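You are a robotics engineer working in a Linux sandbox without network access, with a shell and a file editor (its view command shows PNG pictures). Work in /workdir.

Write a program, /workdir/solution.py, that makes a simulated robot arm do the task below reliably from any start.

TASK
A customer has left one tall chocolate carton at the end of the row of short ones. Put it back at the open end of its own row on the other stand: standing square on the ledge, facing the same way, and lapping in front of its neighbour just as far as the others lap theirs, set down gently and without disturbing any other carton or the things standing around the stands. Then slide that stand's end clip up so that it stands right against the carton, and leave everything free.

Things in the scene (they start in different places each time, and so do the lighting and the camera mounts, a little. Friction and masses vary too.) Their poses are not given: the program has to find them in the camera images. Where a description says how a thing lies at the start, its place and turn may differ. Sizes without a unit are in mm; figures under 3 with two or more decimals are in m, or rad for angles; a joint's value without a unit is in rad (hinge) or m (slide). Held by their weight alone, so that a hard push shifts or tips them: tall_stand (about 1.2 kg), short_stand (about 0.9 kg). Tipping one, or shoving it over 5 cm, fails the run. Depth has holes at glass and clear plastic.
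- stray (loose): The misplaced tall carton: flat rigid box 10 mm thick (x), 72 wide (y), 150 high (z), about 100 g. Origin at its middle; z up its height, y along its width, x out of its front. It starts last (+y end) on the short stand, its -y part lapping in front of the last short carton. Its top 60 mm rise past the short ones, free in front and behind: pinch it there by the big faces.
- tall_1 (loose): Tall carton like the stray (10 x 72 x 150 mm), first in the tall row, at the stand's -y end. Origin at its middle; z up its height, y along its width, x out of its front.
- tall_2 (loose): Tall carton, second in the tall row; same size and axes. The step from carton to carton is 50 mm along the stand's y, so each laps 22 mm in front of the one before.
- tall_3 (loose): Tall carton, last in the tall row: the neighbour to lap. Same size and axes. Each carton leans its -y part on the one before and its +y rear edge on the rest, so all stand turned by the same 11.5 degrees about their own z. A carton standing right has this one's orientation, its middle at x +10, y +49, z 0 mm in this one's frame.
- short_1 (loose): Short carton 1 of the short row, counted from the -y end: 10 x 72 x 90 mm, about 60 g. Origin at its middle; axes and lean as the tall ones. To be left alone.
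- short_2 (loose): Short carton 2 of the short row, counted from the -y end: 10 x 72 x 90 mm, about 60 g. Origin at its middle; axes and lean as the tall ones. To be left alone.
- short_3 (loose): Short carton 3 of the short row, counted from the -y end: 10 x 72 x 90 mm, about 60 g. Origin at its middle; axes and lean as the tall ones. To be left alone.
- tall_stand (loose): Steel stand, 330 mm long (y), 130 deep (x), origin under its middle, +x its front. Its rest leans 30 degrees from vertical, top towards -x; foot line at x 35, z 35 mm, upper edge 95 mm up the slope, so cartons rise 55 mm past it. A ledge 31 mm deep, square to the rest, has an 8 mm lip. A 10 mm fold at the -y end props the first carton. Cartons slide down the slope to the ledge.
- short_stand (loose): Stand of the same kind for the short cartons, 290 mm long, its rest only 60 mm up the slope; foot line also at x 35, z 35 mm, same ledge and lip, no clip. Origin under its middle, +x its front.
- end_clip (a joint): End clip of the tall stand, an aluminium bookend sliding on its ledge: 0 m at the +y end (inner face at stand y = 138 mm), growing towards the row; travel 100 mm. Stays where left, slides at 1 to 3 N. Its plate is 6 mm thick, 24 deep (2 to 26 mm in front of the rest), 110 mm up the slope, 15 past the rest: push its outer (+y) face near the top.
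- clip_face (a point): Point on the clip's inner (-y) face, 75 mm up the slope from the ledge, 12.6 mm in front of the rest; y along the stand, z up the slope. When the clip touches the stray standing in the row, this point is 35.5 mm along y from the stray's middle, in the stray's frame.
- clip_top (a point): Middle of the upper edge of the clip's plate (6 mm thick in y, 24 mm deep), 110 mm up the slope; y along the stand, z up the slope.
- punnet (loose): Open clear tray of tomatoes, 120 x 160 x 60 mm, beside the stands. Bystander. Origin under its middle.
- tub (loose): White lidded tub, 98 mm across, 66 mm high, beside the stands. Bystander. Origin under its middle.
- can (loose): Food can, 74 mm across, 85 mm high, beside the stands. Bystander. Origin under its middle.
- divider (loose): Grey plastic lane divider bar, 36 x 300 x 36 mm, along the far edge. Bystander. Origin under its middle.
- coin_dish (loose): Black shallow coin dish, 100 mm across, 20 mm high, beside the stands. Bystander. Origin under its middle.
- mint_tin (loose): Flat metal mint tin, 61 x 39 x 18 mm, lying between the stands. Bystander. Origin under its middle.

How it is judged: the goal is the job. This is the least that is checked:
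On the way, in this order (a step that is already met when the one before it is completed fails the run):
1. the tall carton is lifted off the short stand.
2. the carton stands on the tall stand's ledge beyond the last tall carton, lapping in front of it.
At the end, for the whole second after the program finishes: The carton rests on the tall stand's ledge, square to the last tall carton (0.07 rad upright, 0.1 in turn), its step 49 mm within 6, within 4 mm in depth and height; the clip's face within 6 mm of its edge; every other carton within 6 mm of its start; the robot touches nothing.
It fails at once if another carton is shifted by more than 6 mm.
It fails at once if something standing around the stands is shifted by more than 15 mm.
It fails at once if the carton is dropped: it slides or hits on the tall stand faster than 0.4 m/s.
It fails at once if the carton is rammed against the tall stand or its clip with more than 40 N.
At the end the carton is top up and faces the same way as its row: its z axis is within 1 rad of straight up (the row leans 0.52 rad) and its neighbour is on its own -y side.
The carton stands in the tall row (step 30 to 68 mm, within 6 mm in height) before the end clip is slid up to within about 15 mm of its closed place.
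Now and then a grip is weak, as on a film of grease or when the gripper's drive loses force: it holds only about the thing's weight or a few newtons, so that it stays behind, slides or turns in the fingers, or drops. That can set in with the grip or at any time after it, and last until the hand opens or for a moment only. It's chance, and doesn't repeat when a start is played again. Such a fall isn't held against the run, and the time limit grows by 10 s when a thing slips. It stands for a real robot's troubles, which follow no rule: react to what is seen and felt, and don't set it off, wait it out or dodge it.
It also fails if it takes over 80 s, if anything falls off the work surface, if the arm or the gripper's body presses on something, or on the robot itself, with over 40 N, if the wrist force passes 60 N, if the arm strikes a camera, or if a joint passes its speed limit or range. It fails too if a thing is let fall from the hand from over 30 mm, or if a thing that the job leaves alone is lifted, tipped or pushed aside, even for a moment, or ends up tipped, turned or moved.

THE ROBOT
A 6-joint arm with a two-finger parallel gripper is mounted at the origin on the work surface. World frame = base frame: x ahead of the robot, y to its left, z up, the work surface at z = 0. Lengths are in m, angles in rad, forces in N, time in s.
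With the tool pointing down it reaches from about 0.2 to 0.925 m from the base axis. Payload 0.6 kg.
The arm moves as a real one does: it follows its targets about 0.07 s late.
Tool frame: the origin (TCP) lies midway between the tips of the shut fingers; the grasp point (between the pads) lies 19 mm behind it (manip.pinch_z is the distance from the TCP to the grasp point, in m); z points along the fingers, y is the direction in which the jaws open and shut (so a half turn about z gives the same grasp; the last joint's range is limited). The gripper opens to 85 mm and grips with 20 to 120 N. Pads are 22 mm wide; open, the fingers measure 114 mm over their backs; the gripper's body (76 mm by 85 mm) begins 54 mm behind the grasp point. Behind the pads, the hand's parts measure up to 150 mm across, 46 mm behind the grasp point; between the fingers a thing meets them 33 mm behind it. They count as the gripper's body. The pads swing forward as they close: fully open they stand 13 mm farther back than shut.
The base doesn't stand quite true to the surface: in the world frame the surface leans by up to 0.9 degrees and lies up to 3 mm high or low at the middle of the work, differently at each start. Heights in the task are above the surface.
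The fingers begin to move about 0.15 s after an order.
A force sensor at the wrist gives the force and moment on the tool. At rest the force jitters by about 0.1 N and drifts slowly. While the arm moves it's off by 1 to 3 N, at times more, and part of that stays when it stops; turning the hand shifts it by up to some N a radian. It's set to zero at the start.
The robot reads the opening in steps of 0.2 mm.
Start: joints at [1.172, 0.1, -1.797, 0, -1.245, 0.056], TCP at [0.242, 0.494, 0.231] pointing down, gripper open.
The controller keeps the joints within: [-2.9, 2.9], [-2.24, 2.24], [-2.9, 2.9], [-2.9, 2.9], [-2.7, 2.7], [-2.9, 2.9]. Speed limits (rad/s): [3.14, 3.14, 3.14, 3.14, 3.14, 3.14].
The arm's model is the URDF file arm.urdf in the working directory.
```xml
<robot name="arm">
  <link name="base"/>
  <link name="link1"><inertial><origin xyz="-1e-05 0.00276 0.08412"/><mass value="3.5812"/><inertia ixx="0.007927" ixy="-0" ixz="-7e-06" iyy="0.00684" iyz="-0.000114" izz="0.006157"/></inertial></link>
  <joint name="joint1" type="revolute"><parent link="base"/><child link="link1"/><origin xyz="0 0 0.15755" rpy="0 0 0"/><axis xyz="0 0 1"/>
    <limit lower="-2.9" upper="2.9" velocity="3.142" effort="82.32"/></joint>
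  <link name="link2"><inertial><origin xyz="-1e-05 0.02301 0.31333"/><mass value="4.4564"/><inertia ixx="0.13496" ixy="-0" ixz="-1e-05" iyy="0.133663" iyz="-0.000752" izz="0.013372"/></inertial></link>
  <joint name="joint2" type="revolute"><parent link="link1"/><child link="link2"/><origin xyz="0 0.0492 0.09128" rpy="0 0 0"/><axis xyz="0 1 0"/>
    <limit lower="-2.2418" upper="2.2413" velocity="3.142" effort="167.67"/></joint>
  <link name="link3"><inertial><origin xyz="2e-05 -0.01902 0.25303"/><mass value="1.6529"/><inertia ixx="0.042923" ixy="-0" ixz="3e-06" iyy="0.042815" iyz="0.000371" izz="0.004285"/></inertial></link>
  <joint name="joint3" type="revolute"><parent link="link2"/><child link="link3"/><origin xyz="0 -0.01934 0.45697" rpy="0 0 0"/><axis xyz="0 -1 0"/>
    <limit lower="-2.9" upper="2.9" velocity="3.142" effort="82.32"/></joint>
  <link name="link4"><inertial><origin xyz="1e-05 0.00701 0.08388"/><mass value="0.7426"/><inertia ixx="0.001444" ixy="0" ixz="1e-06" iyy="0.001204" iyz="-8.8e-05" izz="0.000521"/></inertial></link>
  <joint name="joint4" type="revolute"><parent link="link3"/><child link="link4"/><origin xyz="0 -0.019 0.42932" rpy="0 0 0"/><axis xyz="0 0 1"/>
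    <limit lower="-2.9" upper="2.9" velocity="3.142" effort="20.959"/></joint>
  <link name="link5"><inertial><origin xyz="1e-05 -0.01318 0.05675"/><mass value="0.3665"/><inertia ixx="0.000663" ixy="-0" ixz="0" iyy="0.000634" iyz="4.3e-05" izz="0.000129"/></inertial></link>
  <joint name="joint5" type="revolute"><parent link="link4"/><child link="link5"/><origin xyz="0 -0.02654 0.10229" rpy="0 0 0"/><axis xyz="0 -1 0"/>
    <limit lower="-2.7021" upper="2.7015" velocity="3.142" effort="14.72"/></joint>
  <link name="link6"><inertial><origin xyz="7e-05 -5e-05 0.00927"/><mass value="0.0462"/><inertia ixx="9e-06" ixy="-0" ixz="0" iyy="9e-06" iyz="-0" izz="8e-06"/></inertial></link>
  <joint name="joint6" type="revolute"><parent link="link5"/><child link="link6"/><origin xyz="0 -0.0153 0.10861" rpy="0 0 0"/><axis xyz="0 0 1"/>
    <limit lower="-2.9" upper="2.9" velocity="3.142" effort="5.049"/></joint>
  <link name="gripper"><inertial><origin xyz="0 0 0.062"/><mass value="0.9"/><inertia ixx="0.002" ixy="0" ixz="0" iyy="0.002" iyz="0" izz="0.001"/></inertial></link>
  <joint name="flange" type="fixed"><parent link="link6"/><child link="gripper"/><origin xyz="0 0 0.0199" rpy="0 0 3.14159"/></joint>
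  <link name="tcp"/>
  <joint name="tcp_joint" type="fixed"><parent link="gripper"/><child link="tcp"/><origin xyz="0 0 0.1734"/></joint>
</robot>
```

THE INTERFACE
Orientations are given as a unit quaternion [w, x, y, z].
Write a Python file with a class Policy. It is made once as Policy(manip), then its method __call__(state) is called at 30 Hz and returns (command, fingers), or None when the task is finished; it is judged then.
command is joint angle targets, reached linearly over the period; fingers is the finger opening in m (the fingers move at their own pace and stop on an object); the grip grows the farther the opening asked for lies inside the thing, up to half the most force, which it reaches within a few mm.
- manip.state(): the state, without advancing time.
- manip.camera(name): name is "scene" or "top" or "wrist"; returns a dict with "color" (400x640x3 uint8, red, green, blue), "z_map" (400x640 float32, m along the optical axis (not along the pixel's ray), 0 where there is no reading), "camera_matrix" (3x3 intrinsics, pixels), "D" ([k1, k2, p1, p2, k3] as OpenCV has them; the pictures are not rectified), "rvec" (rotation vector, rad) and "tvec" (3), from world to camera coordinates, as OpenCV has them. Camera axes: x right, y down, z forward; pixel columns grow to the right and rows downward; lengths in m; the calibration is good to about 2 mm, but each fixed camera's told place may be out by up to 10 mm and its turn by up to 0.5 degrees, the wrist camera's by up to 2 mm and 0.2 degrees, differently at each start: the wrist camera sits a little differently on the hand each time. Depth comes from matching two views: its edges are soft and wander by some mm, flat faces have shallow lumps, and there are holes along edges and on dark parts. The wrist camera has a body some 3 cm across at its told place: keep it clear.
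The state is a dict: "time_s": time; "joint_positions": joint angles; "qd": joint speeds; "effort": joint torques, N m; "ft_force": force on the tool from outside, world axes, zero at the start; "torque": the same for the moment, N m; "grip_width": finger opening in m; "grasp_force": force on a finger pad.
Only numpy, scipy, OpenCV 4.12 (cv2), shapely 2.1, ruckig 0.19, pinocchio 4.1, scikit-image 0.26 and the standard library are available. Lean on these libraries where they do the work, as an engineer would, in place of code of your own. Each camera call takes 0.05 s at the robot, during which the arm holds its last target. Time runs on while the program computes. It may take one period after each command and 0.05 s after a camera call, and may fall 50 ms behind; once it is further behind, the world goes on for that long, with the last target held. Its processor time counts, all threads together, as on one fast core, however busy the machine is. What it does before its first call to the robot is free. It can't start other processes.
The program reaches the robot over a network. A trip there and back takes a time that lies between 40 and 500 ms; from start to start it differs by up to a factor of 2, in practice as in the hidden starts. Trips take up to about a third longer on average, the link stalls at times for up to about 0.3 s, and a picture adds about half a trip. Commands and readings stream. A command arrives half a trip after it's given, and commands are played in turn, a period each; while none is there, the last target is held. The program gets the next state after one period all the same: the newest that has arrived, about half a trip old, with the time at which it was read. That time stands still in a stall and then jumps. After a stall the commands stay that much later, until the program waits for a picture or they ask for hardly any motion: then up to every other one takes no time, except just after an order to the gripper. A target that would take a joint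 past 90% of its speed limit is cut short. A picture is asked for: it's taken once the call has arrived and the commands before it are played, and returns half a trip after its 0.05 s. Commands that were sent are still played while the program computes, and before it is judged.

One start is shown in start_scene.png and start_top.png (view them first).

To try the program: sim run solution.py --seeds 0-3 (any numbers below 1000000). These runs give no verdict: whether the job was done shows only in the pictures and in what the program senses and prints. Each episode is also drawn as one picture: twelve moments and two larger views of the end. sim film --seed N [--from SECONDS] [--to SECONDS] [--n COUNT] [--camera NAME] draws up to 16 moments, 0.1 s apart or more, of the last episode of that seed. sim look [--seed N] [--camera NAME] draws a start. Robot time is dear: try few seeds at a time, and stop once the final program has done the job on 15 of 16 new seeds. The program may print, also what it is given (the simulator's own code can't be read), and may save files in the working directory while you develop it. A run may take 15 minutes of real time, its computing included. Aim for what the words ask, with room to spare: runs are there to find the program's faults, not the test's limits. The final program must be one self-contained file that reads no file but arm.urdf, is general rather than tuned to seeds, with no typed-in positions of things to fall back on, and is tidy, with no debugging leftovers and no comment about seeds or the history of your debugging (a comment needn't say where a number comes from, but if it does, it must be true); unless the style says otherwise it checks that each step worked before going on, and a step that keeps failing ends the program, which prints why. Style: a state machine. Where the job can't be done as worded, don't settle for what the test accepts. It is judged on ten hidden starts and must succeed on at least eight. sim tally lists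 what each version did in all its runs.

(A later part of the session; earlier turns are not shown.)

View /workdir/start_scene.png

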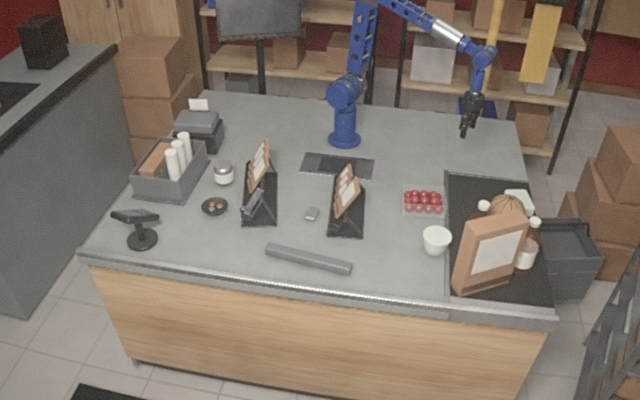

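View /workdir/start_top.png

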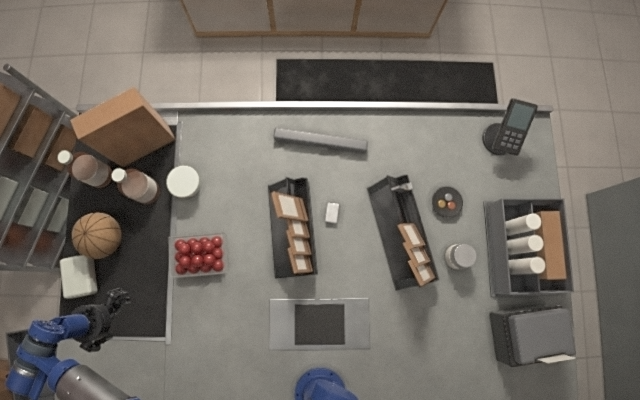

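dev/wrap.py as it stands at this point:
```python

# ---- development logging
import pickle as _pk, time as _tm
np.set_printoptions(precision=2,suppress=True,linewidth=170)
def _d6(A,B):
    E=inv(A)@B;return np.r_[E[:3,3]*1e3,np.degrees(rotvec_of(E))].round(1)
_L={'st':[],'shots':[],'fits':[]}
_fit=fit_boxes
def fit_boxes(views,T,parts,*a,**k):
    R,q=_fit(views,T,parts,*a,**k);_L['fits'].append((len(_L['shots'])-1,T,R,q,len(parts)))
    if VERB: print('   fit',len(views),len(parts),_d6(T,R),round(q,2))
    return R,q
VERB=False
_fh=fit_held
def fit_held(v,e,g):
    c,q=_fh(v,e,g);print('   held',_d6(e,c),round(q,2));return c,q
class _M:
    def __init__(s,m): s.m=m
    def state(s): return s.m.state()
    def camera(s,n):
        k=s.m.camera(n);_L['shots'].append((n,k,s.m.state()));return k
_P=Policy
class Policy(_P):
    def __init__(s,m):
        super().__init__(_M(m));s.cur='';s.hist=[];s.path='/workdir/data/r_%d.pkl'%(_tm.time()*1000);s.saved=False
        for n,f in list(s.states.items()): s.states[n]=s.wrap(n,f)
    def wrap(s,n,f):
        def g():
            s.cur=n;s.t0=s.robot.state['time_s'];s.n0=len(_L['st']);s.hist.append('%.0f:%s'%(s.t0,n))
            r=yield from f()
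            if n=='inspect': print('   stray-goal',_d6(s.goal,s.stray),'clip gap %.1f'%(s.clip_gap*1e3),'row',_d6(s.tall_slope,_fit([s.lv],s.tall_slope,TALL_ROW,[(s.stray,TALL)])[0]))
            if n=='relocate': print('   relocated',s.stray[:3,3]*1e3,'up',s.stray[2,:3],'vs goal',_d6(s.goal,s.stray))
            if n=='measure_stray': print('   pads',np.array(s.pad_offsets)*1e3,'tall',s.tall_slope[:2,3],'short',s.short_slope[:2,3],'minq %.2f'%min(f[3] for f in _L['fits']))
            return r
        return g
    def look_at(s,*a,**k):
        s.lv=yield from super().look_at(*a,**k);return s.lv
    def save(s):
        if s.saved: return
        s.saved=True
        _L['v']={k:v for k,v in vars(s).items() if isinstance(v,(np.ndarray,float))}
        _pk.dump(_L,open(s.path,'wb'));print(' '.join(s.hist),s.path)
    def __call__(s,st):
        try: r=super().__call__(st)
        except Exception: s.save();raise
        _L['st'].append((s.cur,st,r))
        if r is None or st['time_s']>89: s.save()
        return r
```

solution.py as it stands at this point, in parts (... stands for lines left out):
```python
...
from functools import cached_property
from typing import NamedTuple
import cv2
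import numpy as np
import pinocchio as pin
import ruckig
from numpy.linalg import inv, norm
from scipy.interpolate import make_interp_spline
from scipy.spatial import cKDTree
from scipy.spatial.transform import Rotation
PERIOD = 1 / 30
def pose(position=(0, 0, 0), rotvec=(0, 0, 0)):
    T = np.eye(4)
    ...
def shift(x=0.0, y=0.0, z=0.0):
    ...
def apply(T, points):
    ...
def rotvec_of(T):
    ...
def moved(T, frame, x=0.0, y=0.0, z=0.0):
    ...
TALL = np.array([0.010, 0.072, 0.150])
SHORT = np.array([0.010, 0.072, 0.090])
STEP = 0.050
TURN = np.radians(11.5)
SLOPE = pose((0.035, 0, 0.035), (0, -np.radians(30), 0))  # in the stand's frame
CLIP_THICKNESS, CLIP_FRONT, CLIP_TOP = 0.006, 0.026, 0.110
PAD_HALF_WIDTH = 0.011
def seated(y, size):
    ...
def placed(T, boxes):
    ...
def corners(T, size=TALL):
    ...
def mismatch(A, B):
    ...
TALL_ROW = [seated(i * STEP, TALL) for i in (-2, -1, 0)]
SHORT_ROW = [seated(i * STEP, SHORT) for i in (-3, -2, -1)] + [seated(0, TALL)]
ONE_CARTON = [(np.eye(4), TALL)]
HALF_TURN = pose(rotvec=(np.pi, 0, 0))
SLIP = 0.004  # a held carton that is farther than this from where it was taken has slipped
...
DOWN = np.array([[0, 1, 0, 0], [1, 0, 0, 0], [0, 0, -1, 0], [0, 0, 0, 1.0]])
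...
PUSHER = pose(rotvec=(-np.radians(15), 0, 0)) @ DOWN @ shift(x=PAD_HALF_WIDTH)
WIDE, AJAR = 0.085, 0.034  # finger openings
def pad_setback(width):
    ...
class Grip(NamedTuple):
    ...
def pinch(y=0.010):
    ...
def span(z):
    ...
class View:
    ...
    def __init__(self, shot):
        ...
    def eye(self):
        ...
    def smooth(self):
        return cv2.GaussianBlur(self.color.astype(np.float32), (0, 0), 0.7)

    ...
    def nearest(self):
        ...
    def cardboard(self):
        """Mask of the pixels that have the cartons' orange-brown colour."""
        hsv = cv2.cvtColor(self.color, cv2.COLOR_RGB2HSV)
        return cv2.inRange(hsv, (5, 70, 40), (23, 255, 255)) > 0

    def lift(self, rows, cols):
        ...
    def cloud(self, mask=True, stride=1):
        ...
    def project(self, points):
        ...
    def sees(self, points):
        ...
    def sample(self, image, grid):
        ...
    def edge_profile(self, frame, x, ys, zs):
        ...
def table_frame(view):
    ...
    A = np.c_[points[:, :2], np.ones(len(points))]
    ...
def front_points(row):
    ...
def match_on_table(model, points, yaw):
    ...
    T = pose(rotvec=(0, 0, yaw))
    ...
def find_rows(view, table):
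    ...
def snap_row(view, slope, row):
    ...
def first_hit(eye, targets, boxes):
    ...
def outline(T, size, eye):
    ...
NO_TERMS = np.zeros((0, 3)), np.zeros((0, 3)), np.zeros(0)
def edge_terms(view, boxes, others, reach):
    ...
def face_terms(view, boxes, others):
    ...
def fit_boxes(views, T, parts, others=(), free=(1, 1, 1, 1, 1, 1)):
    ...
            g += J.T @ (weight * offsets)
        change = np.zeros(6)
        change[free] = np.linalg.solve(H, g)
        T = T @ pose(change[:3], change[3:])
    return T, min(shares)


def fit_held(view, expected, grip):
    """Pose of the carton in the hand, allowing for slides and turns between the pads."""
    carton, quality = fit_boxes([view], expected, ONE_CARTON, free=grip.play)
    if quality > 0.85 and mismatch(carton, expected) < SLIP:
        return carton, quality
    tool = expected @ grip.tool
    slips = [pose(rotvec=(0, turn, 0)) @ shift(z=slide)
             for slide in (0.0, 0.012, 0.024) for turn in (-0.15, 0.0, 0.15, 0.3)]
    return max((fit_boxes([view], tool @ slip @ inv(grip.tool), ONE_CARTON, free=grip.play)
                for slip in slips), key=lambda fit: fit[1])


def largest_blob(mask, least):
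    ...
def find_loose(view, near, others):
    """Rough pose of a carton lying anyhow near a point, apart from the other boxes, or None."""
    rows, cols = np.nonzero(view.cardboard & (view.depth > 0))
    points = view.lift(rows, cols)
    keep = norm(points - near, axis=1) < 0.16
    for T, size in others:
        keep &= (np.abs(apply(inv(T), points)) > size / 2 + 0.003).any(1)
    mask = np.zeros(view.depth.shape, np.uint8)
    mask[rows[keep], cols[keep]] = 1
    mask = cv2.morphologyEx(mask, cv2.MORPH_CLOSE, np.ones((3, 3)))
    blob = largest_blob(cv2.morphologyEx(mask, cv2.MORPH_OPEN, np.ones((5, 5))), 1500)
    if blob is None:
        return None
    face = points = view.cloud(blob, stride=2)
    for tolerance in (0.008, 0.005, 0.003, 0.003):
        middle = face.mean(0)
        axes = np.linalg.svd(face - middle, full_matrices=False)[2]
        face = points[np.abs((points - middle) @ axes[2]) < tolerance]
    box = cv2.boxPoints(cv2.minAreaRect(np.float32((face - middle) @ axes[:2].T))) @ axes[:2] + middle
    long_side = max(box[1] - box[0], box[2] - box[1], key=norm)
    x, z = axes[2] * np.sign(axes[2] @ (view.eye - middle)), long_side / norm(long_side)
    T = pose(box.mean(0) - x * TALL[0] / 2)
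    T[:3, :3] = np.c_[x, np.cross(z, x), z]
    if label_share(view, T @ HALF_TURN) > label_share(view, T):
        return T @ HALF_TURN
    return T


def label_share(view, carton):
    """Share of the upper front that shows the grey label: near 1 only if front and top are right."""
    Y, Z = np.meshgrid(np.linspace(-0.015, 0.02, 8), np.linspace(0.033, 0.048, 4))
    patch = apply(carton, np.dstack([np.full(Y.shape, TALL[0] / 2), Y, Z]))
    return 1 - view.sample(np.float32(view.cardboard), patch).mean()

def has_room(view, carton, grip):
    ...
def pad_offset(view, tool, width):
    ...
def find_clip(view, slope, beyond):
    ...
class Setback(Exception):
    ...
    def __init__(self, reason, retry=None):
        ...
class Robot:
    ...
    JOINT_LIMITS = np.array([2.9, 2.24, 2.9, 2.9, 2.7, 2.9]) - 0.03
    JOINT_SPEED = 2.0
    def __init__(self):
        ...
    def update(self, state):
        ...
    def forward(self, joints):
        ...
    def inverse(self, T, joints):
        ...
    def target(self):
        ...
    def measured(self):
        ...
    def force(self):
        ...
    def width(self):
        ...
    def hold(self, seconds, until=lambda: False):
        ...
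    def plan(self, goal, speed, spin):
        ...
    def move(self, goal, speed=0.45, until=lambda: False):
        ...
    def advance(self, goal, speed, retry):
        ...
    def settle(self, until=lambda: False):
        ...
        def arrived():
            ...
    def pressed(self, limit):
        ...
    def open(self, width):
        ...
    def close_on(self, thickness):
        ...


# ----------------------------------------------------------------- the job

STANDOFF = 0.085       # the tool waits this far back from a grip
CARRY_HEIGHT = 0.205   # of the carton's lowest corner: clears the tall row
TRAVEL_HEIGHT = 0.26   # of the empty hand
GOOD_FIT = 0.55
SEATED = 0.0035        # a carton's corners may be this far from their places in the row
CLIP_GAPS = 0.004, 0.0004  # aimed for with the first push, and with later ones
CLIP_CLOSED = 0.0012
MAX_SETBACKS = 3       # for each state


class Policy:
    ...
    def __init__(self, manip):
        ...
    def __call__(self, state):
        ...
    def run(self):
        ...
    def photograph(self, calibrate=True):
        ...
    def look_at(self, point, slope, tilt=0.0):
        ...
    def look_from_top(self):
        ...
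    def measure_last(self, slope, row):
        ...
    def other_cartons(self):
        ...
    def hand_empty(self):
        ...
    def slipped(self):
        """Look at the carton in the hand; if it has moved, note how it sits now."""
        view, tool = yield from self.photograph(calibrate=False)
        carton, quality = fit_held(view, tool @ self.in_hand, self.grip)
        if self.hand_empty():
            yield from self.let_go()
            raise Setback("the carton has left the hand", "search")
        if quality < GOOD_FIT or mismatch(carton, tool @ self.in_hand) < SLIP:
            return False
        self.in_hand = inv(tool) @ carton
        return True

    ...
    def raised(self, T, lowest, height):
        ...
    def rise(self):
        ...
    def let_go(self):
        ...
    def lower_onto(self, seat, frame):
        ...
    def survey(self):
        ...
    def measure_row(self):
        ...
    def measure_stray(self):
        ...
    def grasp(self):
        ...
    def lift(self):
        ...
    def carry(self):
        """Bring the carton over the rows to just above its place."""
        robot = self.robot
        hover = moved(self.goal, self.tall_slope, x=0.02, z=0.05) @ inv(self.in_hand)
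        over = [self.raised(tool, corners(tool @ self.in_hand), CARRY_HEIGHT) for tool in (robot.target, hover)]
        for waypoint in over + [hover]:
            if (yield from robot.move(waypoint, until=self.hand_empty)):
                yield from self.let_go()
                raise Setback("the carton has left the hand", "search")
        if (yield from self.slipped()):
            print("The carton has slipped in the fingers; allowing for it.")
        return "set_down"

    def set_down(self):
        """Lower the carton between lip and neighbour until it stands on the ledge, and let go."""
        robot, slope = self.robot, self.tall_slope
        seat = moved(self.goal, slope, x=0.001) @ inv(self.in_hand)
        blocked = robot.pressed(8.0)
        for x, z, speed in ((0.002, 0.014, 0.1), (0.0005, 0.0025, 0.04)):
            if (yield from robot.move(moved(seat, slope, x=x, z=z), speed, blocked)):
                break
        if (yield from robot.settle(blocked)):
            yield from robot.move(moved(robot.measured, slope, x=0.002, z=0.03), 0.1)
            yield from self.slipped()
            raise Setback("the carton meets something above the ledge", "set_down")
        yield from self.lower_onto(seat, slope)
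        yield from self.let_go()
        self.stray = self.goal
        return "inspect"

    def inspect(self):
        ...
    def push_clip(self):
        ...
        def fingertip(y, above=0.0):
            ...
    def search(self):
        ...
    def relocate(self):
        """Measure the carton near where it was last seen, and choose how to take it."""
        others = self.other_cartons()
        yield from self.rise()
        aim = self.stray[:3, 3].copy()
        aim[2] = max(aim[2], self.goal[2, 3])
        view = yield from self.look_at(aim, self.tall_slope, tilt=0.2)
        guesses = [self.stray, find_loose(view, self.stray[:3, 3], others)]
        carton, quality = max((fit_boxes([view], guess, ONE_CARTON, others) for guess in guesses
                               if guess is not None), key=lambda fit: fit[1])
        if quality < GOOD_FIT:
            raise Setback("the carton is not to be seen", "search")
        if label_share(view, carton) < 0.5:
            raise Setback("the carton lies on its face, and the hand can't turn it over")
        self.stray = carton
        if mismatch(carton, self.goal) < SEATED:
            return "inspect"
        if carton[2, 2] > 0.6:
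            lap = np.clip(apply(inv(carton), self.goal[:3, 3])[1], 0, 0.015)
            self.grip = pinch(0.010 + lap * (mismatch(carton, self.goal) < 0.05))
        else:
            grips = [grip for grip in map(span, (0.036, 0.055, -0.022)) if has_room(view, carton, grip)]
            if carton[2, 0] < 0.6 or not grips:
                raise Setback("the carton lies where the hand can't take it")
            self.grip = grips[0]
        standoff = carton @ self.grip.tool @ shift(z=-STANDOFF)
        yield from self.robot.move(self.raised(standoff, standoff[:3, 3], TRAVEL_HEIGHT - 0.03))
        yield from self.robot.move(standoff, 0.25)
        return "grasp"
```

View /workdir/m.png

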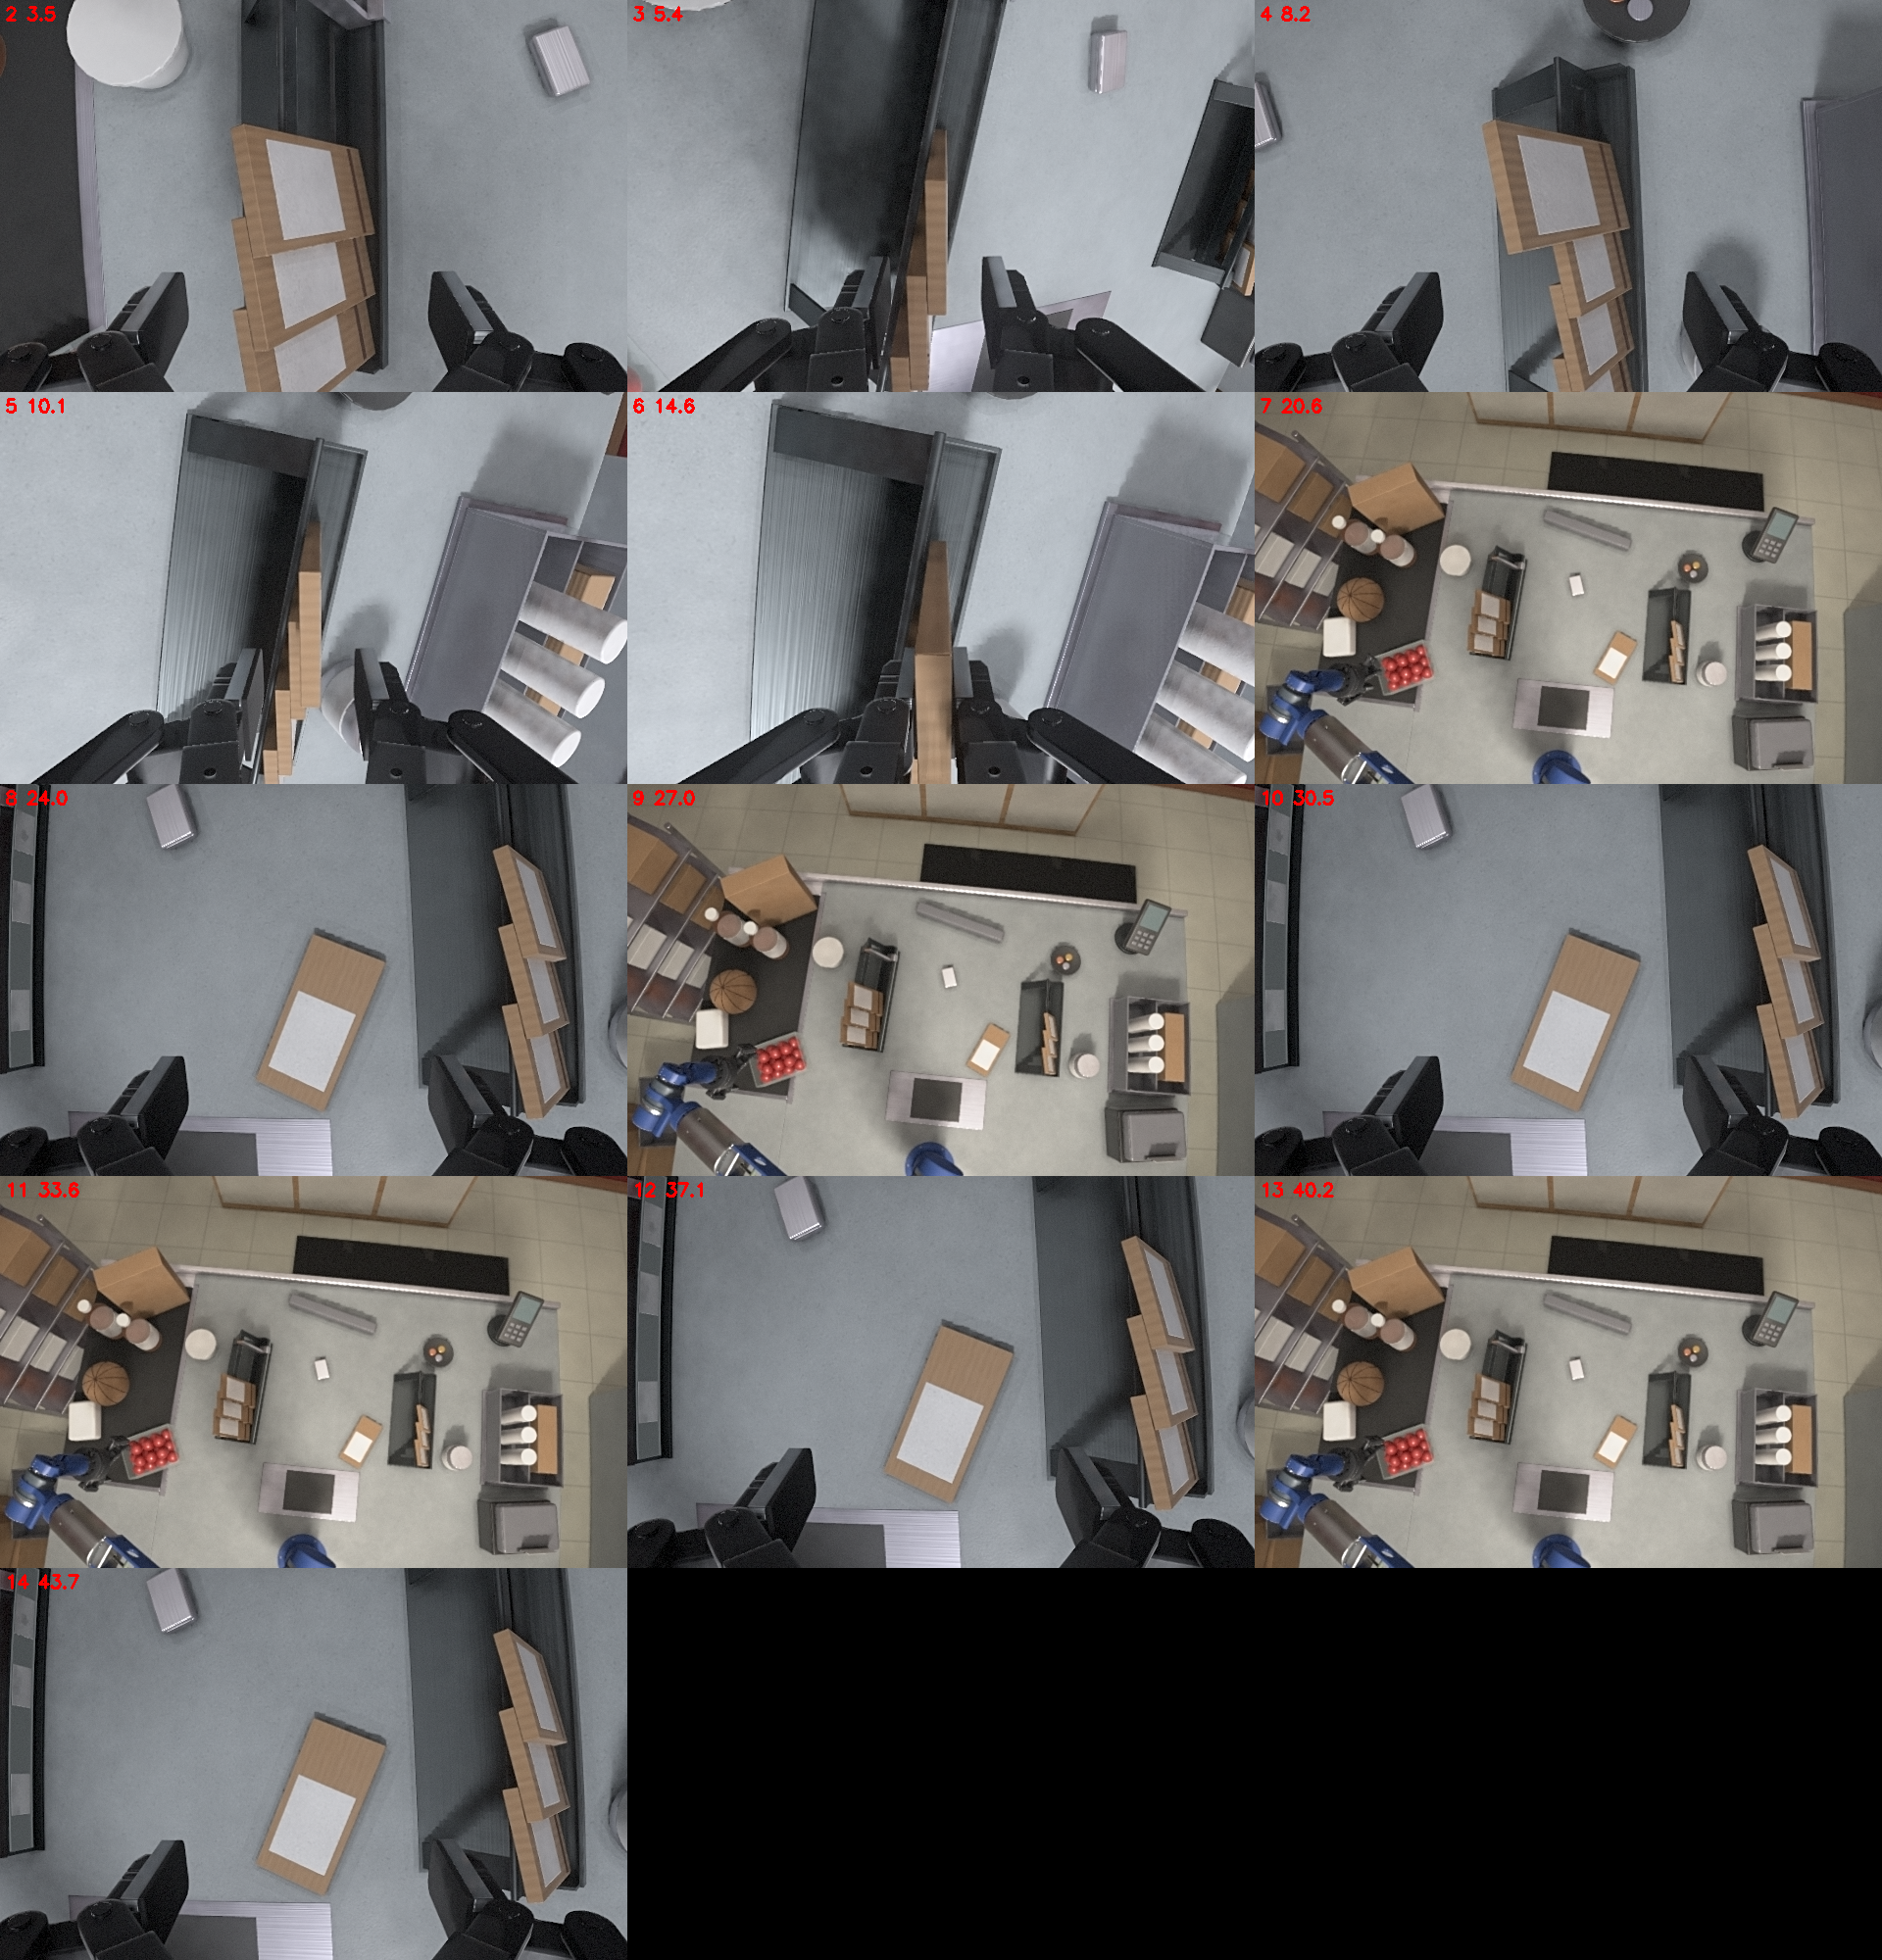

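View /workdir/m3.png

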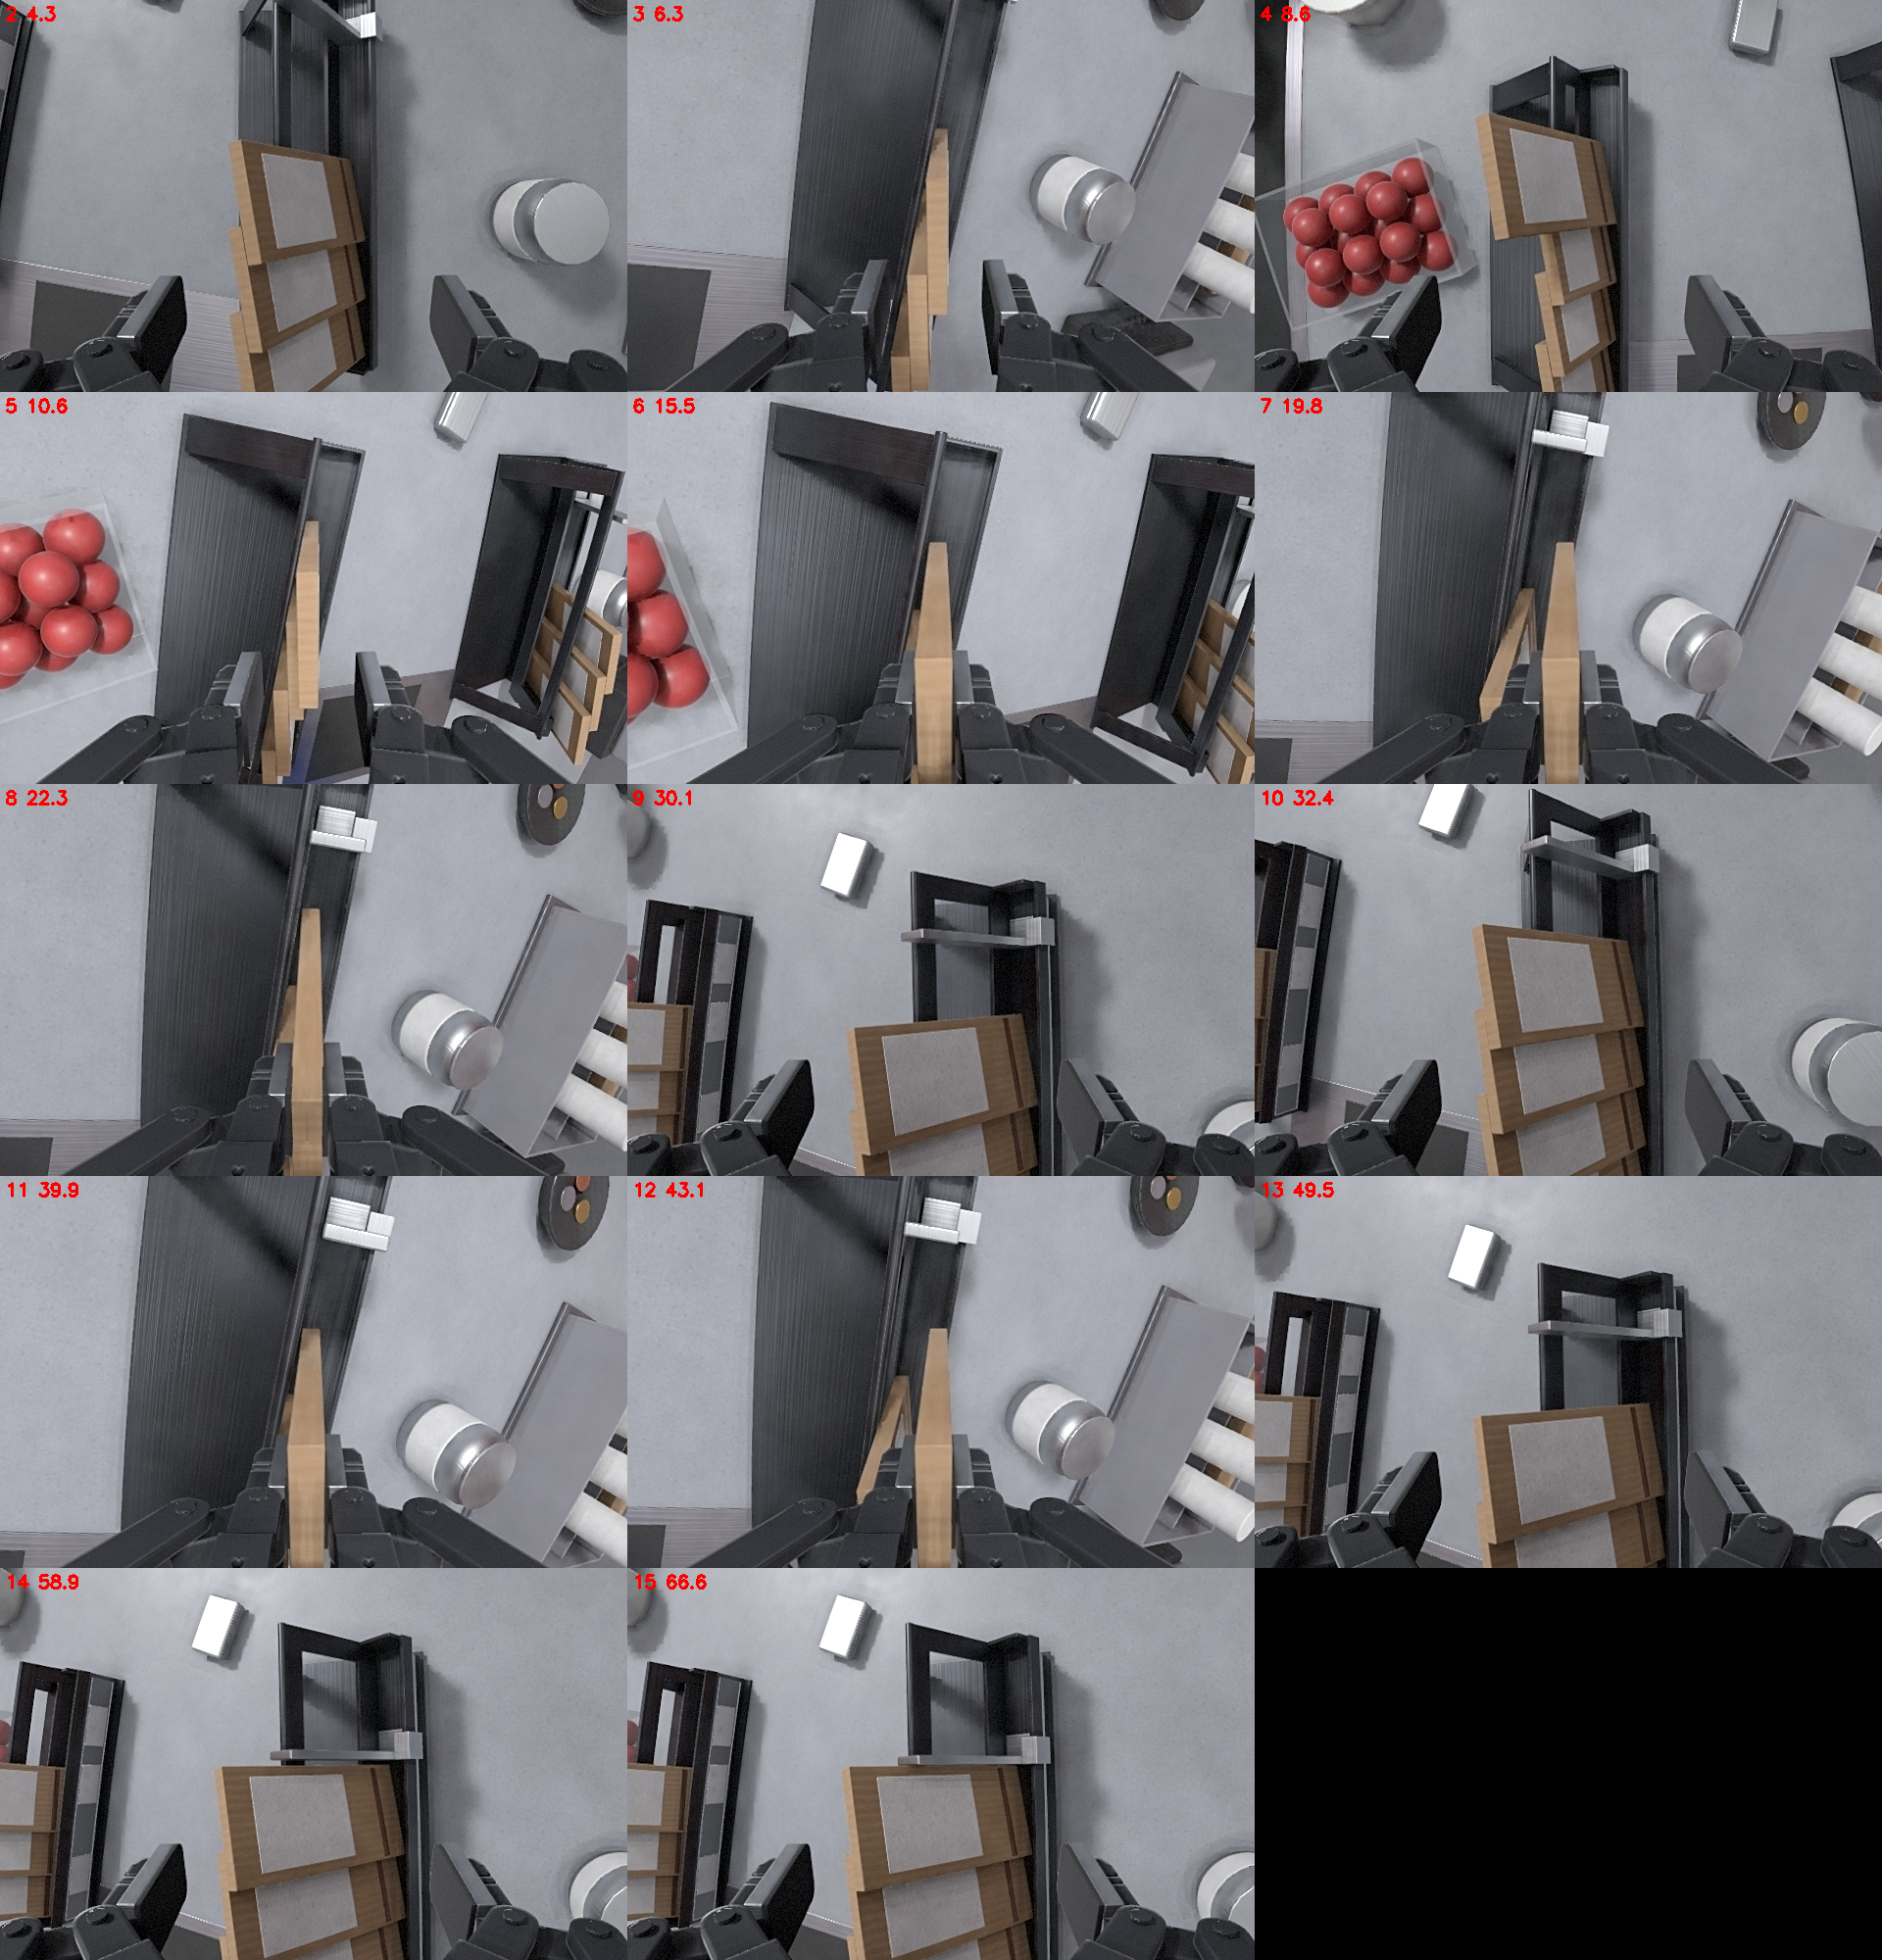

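```bash
cd /workdir; cat > dev/h.py <<'E'
import sys,pickle,glob;sys.path.insert(0,'.')
from solution import *
np.set_printoptions(precision=3,suppress=True,linewidth=170)
L=pickle.load(open('data/r_1799214481872.pkl','rb'));v=View(L['shots'][8][1]);V=L['v']
others=placed(V['tall_slope'],TALL_ROW)+placed(V['short_slope'],SHORT_ROW[:-1])
print(V['stray'][:3,3]);T=find_loose(v,V['stray'][:3,3],others);print(T)
if T is not None: print(fit_boxes([v],T,ONE_CARTON,others),label_share(v,T))
print(cv2.cvtColor(v.color,cv2.COLOR_RGB2HSV)[170,330:380:8],v.color[170,330:380:8])
a=cv2.resize(v.color[130:350,230:430,::-1],None,fx=3,fy=3);b=cv2.resize(np.dstack([v.cardboard[130:350,230:430]*np.uint8(255)]*3),None,fx=3,fy=3)
c=cv2.resize(L['shots'][4][1]['color'][100:320,200:400,::-1],None,fx=3,fy=3)
cv2.imwrite('m.png',np.hstack([a,b,c]))
for p in sorted(glob.glob('data/r_*')):
    L=pickle.load(open(p,'rb'));v=View(L['shots'][2][1]);S=L['v']['tall_slope']@TALL_ROW[-1][0];o=[]
    Y,Z=np.meshgrid(np.linspace(-.02,.03,10),np.arange(-.074,.075,.002));g=apply(S,np.dstack([np.full(Y.shape,.005),Y,Z]))
    im=np.median(v.sample(v.smooth,g),axis=1);hsv=cv2.cvtColor(np.uint8(im)[None],cv2.COLOR_RGB2HSV)[0]
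    t=View(L['shots'][1][1]);h=cv2.cvtColor(t.color,cv2.COLOR_RGB2HSV)
    print(p[-8:],hsv[[6,18,50,72]].tolist(),'table',cv2.cvtColor(v.color,cv2.COLOR_RGB2HSV)[200,120])
print(np.c_[Z[:,0]*1e3,hsv].astype(int).T)
E
python3 dev/h.py
```

View /workdir/m.png

```text
[ 0.405 -0.164  0.006]
[[ 0.019  0.903  0.429  0.41 ]
 [-0.001 -0.429  0.903 -0.166]
 [ 1.    -0.017 -0.008  0.009]
 [ 0.     0.     0.     1.   ]]
(array([[ 0.069,  0.901,  0.429,  0.402],
       [-0.008, -0.43 ,  0.903, -0.162],
       [ 0.998, -0.066, -0.022,  0.007],
       [ 0.   ,  0.   ,  0.   ,  1.   ]]), np.float64(0.1643835616438356)) 0.75738525
[[ 14  83 147]
 [ 14  81 151]
 [ 14  85 144]
 [ 14  80 146]
 [ 15  59 133]
 [ 12  20  64]
 [105  13  78]] [[147 122  99]
 [151 126 103]
 [144 119  96]
 [146 122 100]
 [133 117 102]
 [ 64  61  59]
 [ 74  76  78]]
6873.pkl [[12, 96, 90], [13, 111, 106], [0, 4, 133], [13, 109, 110]] table [101  13 163]
0962.pkl [[13, 97, 71], [13, 100, 87], [160, 6, 127], [13, 100, 92]] table [113  14 160]
0971.pkl [[12, 80, 112], [12, 89, 132], [174, 8, 155], [12, 93, 134]] table [120   5 143]
0972.pkl [[13, 78, 101], [14, 87, 117], [135, 6, 173], [14, 88, 133]] table [104  17 163]
1021.pkl [[15, 93, 93], [15, 99, 108], [0, 2, 134], [14, 104, 103]] table [113   6 173]
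1872.pkl [[13, 78, 101], [14, 87, 117], [135, 6, 173], [14, 88, 133]] table [104  17 163]
0230.pkl [[12, 81, 113], [12, 89, 132], [174, 8, 155], [12, 93, 134]] table [120   5 143]
0380.pkl [[13, 94, 73], [14, 100, 89], [170, 6, 127], [13, 101, 91]] table [113  14 160]
[[-74 -72 -69 -67 -65 -63 -61 -59 -57 -55 -53 -51 -49 -47 -45 -43 -41 -39 -37 -35 -33 -31 -29 -27 -25 -23 -21 -19 -17 -15 -13 -11  -9  -7  -5  -3  -1   0   2   4   6
    8  10  12  14  16  18  20  22  24  26  28  30  32  34  36  38  40  42  44  46  48  50  52  54  56  58  60  62  64  66  68  70  72  74]
 [ 14  14  14  14  13  13  13  12  12  11  12  12  12  13  13  13  13  13  14  13  14  14  13  13  13  13  11   7 174 165 160 160 160 160 158 160 158 160 160 160 160
  160 160 160 165 160 160 160 160 160 170 165 170 170 165 170 170 165 160 160 160 170 170 173   0   9  12  13  13  14  14  14  13  13  14]
 [ 75  84  90  96  95  96  94  97 106 125 130 110  97  97  98 101 100 101 100 100 100 100  97  99  90  70  37  18  10   8   6   6   6   6   8   6   8   6   6   6   6
    6   6   6   8   6   6   6   6   6   6   8   6   6   8   6   6   8   6   6   6   6   6   8  10  24  69  96 101 103 103 103 101 106  99]
 [ 51  61  65  69  70  72  73  71  60  51  51  65  79  84  86  86  87  88  89  89  89  89  89  88  85  88 110 126 127 126 125 125 125 125 126 126 126 126 126 126 126
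  127 128 127 127 127 127 126 127 127 127 128 127 127 128 128 128 128 127 127 127 128 126 127 129 138  93  88  91  92  92  92  91  91 116]]
```

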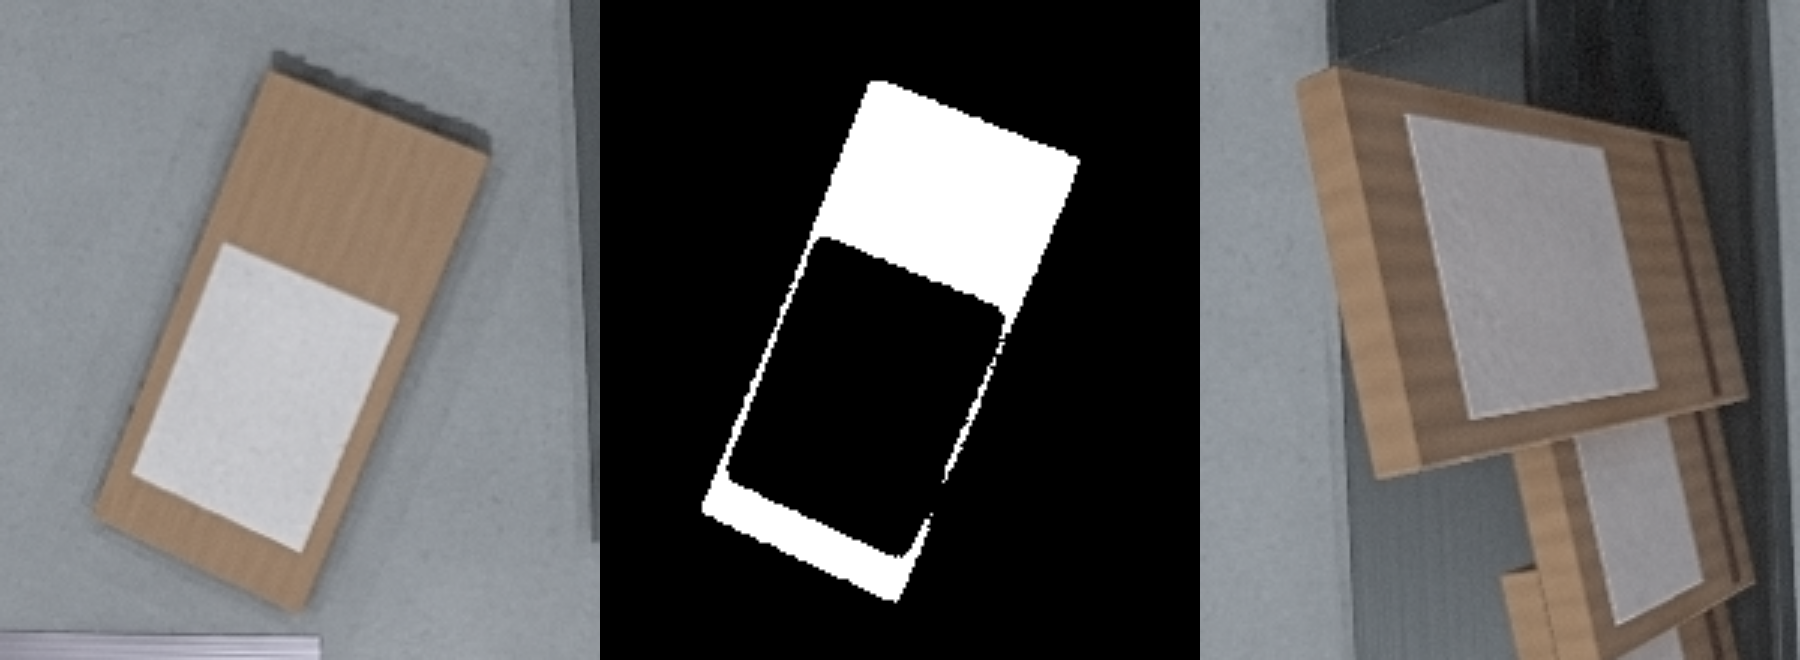

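```bash
cd /workdir; python3 - <<'E'
s=open('solution.py').read()
def rep(a,b):
    global s
    assert s.count(a)==1,a
    s=s.replace(a,b)
rep('''        return cv2.GaussianBlur(self.color.astype(np.float32), (0, 0), 0.7)
''','''        """The colours, slightly blurred and balanced so that the prevailing one is grey."""
        rgb = cv2.GaussianBlur(self.color.astype(np.float32), (0, 0), 0.7)
        some = rgb[::8, ::8].reshape(-1, 3) + 1
        return rgb / np.median(some / some.mean(1, keepdims=True), axis=0)
''')
rep('''        hsv = cv2.cvtColor(self.color, cv2.COLOR_RGB2HSV)
        return cv2.inRange(hsv, (5, 70, 40), (23, 255, 255)) > 0''','''        hsv = cv2.cvtColor(cv2.convertScaleAbs(self.smooth), cv2.COLOR_RGB2HSV)
        return cv2.inRange(hsv, (5, 60, 40), (23, 255, 255)) > 0''')
rep('''    blob = largest_blob(cv2.morphologyEx(mask, cv2.MORPH_OPEN, np.ones((5, 5))), 1500)
    if blob is None:
        return None
    face = points = view.cloud(blob, stride=2)
    for tolerance in (0.008, 0.005, 0.003, 0.003):
''','''    mask = cv2.morphologyEx(mask, cv2.MORPH_OPEN, np.ones((5, 5))) > 0
    blob = largest_blob(mask, 1000)
    if blob is None:
        return None
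    face, points = view.cloud(blob, stride=2), view.cloud(mask, stride=2)
    for tolerance in (0.008, 0.005, 0.003, 0.003):
''')
rep('''    if label_share(view, T @ HALF_TURN) > label_share(view, T):
        return T @ HALF_TURN
    return T


def label_share(view, carton):
    """Share of the upper front that shows the grey label: near 1 only if front and top are right."""
    Y, Z = np.meshgrid(np.linspace(-0.015, 0.02, 8), np.linspace(0.033, 0.048, 4))
    patch = apply(carton, np.dstack([np.full(Y.shape, TALL[0] / 2), Y, Z]))
    return 1 - view.sample(np.float32(view.cardboard), patch).mean()
''','''    return T


def face_profile(view, image, carton, zs):
    """The image's values up the middle of the carton's +x face."""
    Y, Z = np.meshgrid(np.linspace(-0.02, 0.02, 15), zs)
    values = view.sample(image, apply(carton, np.dstack([np.full(Y.shape, TALL[0] / 2), Y, Z])))
    return np.median(values, axis=1)


def label_up(view, carton):
    """The same box with z towards the end that bears the grey label."""
    cardboard, zs = np.float32(view.cardboard), np.linspace(0.028, 0.048, 6)
    return min((carton, carton @ HALF_TURN), key=lambda T: face_profile(view, cardboard, T, zs).mean())


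def shows_front(view, carton):
    """Whether the +x face has the dark stripe near the foot, which the back lacks."""
    shade = face_profile(view, view.smooth[..., 1].copy(), carton, np.arange(-0.064, -0.044, 0.001))
    return shade[4:-4].min() < 0.88 * min(shade[:4].max(), shade[-4:].max())
''')
rep('''        if label_share(view, carton) < 0.5:
''','''        carton = label_up(view, carton)
        if not shows_front(view, carton):
''')
rep("def fit_held(view, expected, grip):","def fit_held(view, expected, grip, others):")
rep("fit_boxes([view], expected, ONE_CARTON, free=grip.play)","fit_boxes([view], expected, ONE_CARTON, others, grip.play)")
rep("ONE_CARTON, free=grip.play)\n                for","ONE_CARTON, others, grip.play)\n                for")
rep("fit_held(view, tool @ self.in_hand, self.grip)","fit_held(view, tool @ self.in_hand, self.grip, self.other_cartons())")
rep("if quality < GOOD_FIT or mismatch(carton, tool","if quality < FAIR_FIT or mismatch(carton, tool")
rep("GOOD_FIT = 0.55\n","GOOD_FIT, FAIR_FIT = 0.55, 0.4\n")
rep("x=0.02, z=0.05)","x=0.014, z=0.04)")
rep("((0.002, 0.014, 0.1), (0.0005, 0.0025, 0.04))","((0.002, 0.014, 0.04), (0.0005, 0.0025, 0.025))")
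open('solution.py','w').write(s)
E
sed -i 's/def fit_held(v,e,g):/def fit_held(v,e,g,o):/;s/_fh(v,e,g)/_fh(v,e,g,o)/' dev/wrap.py
cat > dev/h.py <<'E'
import sys,pickle,glob,time;sys.path.insert(0,'.')
from solution import *
np.set_printoptions(precision=2,suppress=True,linewidth=170)
def d6(A,B):
    E=inv(A)@B;return np.r_[E[:3,3]*1e3,np.degrees(rotvec_of(E))].round(1)
for p in sorted(glob.glob('data/r_*')):
    L=pickle.load(open(p,'rb'));V=L['v'];others=placed(V['tall_slope'],TALL_ROW)+placed(V['short_slope'],SHORT_ROW[:-1])
    t=View(L['shots'][1][1]);r=find_rows(t,table_frame(t));print(p[-8:],d6(V['tall_slope'],r[0]),d6(V['short_slope'],r[1]))
    for i,near in ((4,V['short_slope']@SHORT_ROW[-1][0]),(-1,V['stray'])):
        v=View(L['shots'][i][1]);T=find_loose(v,near[:3,3],others)
        C,q=fit_boxes([v],T,ONE_CARTON,others);C=label_up(v,C);sh=face_profile(v, v.smooth[..., 1].copy(), C, np.arange(-0.064, -0.044, 0.001))
        print('   ',d6(near,C),round(q,2),shows_front(v,C),sh[4:-4].min()/min(sh[:4].max(),sh[-4:].max()))
    if '0230' in p:
        v=View(L['shots'][6][1]);f=[f for f in L['fits'] if f[0]==6][0];c,q=fit_held(v,f[1],pinch(),others);print('held',d6(f[1],c),q)
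E
python3 dev/h.py
```

```text
6873.pkl [ 4.5  1.7  5.3 -0.2 -0.4 -0. ] [ 0.5 -6.7  6.4 -0.2 -0.6 -0.3]
    [ 0.7 -0.2 -0.7 -0.1  0.   0.3] 0.99 True 0.46027374
    [ 0.7 -0.2 -0.9 -0.  -0.  -0. ] 0.8 True 0.36201993
0962.pkl [ 8.4  1.2  5.9  0.  -0.5 -0.3] [ 10.7 -14.5   1.1   0.   -0.5   0.1]
    [ 0.7 -0.1  0.4  0.   0.3  0.2] 0.98 True 0.5970678
    [ 0.3 -0.1 -0.3 -0.  -0.  -0.1] 0.85 True 0.5589296
0971.pkl [-14.7  -3.4   1.9  -0.1  -0.2  -0.3] [-12.8 -15.1   3.   -0.    0.1   0. ]
    [-0.4 -0.   1.1 -0.1  0.1  0.3] 1.0 True 0.615295
    [-0.5  0.1  0.6 -0.   0.  -0. ] 0.98 True 0.53446746
0972.pkl [-4.5 -3.3 -7.1 -0.5 -0.5 -0.3] [-11.1 -23.8  -4.1  -2.3  -0.6  -3.7]
    [ 0.1 -0.1 -0.4 -0.1 -0.   0.2] 0.98 True 0.68825895
    [ 0.3  0.1 -0.4  0.2 -0.  -0.1] 0.94 True 0.6319082
1021.pkl [ 2.   2.7  7.8 -0.4  0.1 -1.2] [-3.2 -7.3  8.5  1.  -0.4  1.3]
    [ 0.  -0.1 -0.9 -0.2 -0.   0.3] 1.0 True 0.5458809
    [ 0.4  0.  -0.5  0.2 -0.  -0.1] 0.87 True 0.46180254
1872.pkl [-4.5 -3.3 -7.1 -0.5 -0.5 -0.3] [-11.1 -23.8  -4.1  -2.3  -0.6  -3.7]
    [ 0.2 -0.1 -0.4 -0.1  0.   0.2] 0.98 True 0.6889391
    [-38.3  19.3   3.6 -20.2 -87.8 -19.9] 0.97 False 0.99155676
0230.pkl [-14.6  -3.4   1.9  -0.1  -0.2  -0.3] [-12.8 -15.1   3.   -0.    0.1  -0. ]
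    [-0.4 -0.   1.1 -0.1  0.1  0.2] 1.0 True 0.607661
    [-0.5  0.1  0.6 -0.   0.  -0. ] 1.0 True 0.52904767
held [  0.   13.6 -14.9   2.9  -0.   -0. ] 0.2636363636363636
0380.pkl [ 9.1  1.1  3.9 -0.1 -0.8  0.1] [ 10.8 -14.6   1.    0.   -0.5   0.1]
    [ 0.8 -0.2  0.3  0.   0.3  0.2] 0.99 True 0.5932669
    [ 0.3 -0.1 -0.4 -0.   0.  -0. ] 0.83 True 0.5406929
```

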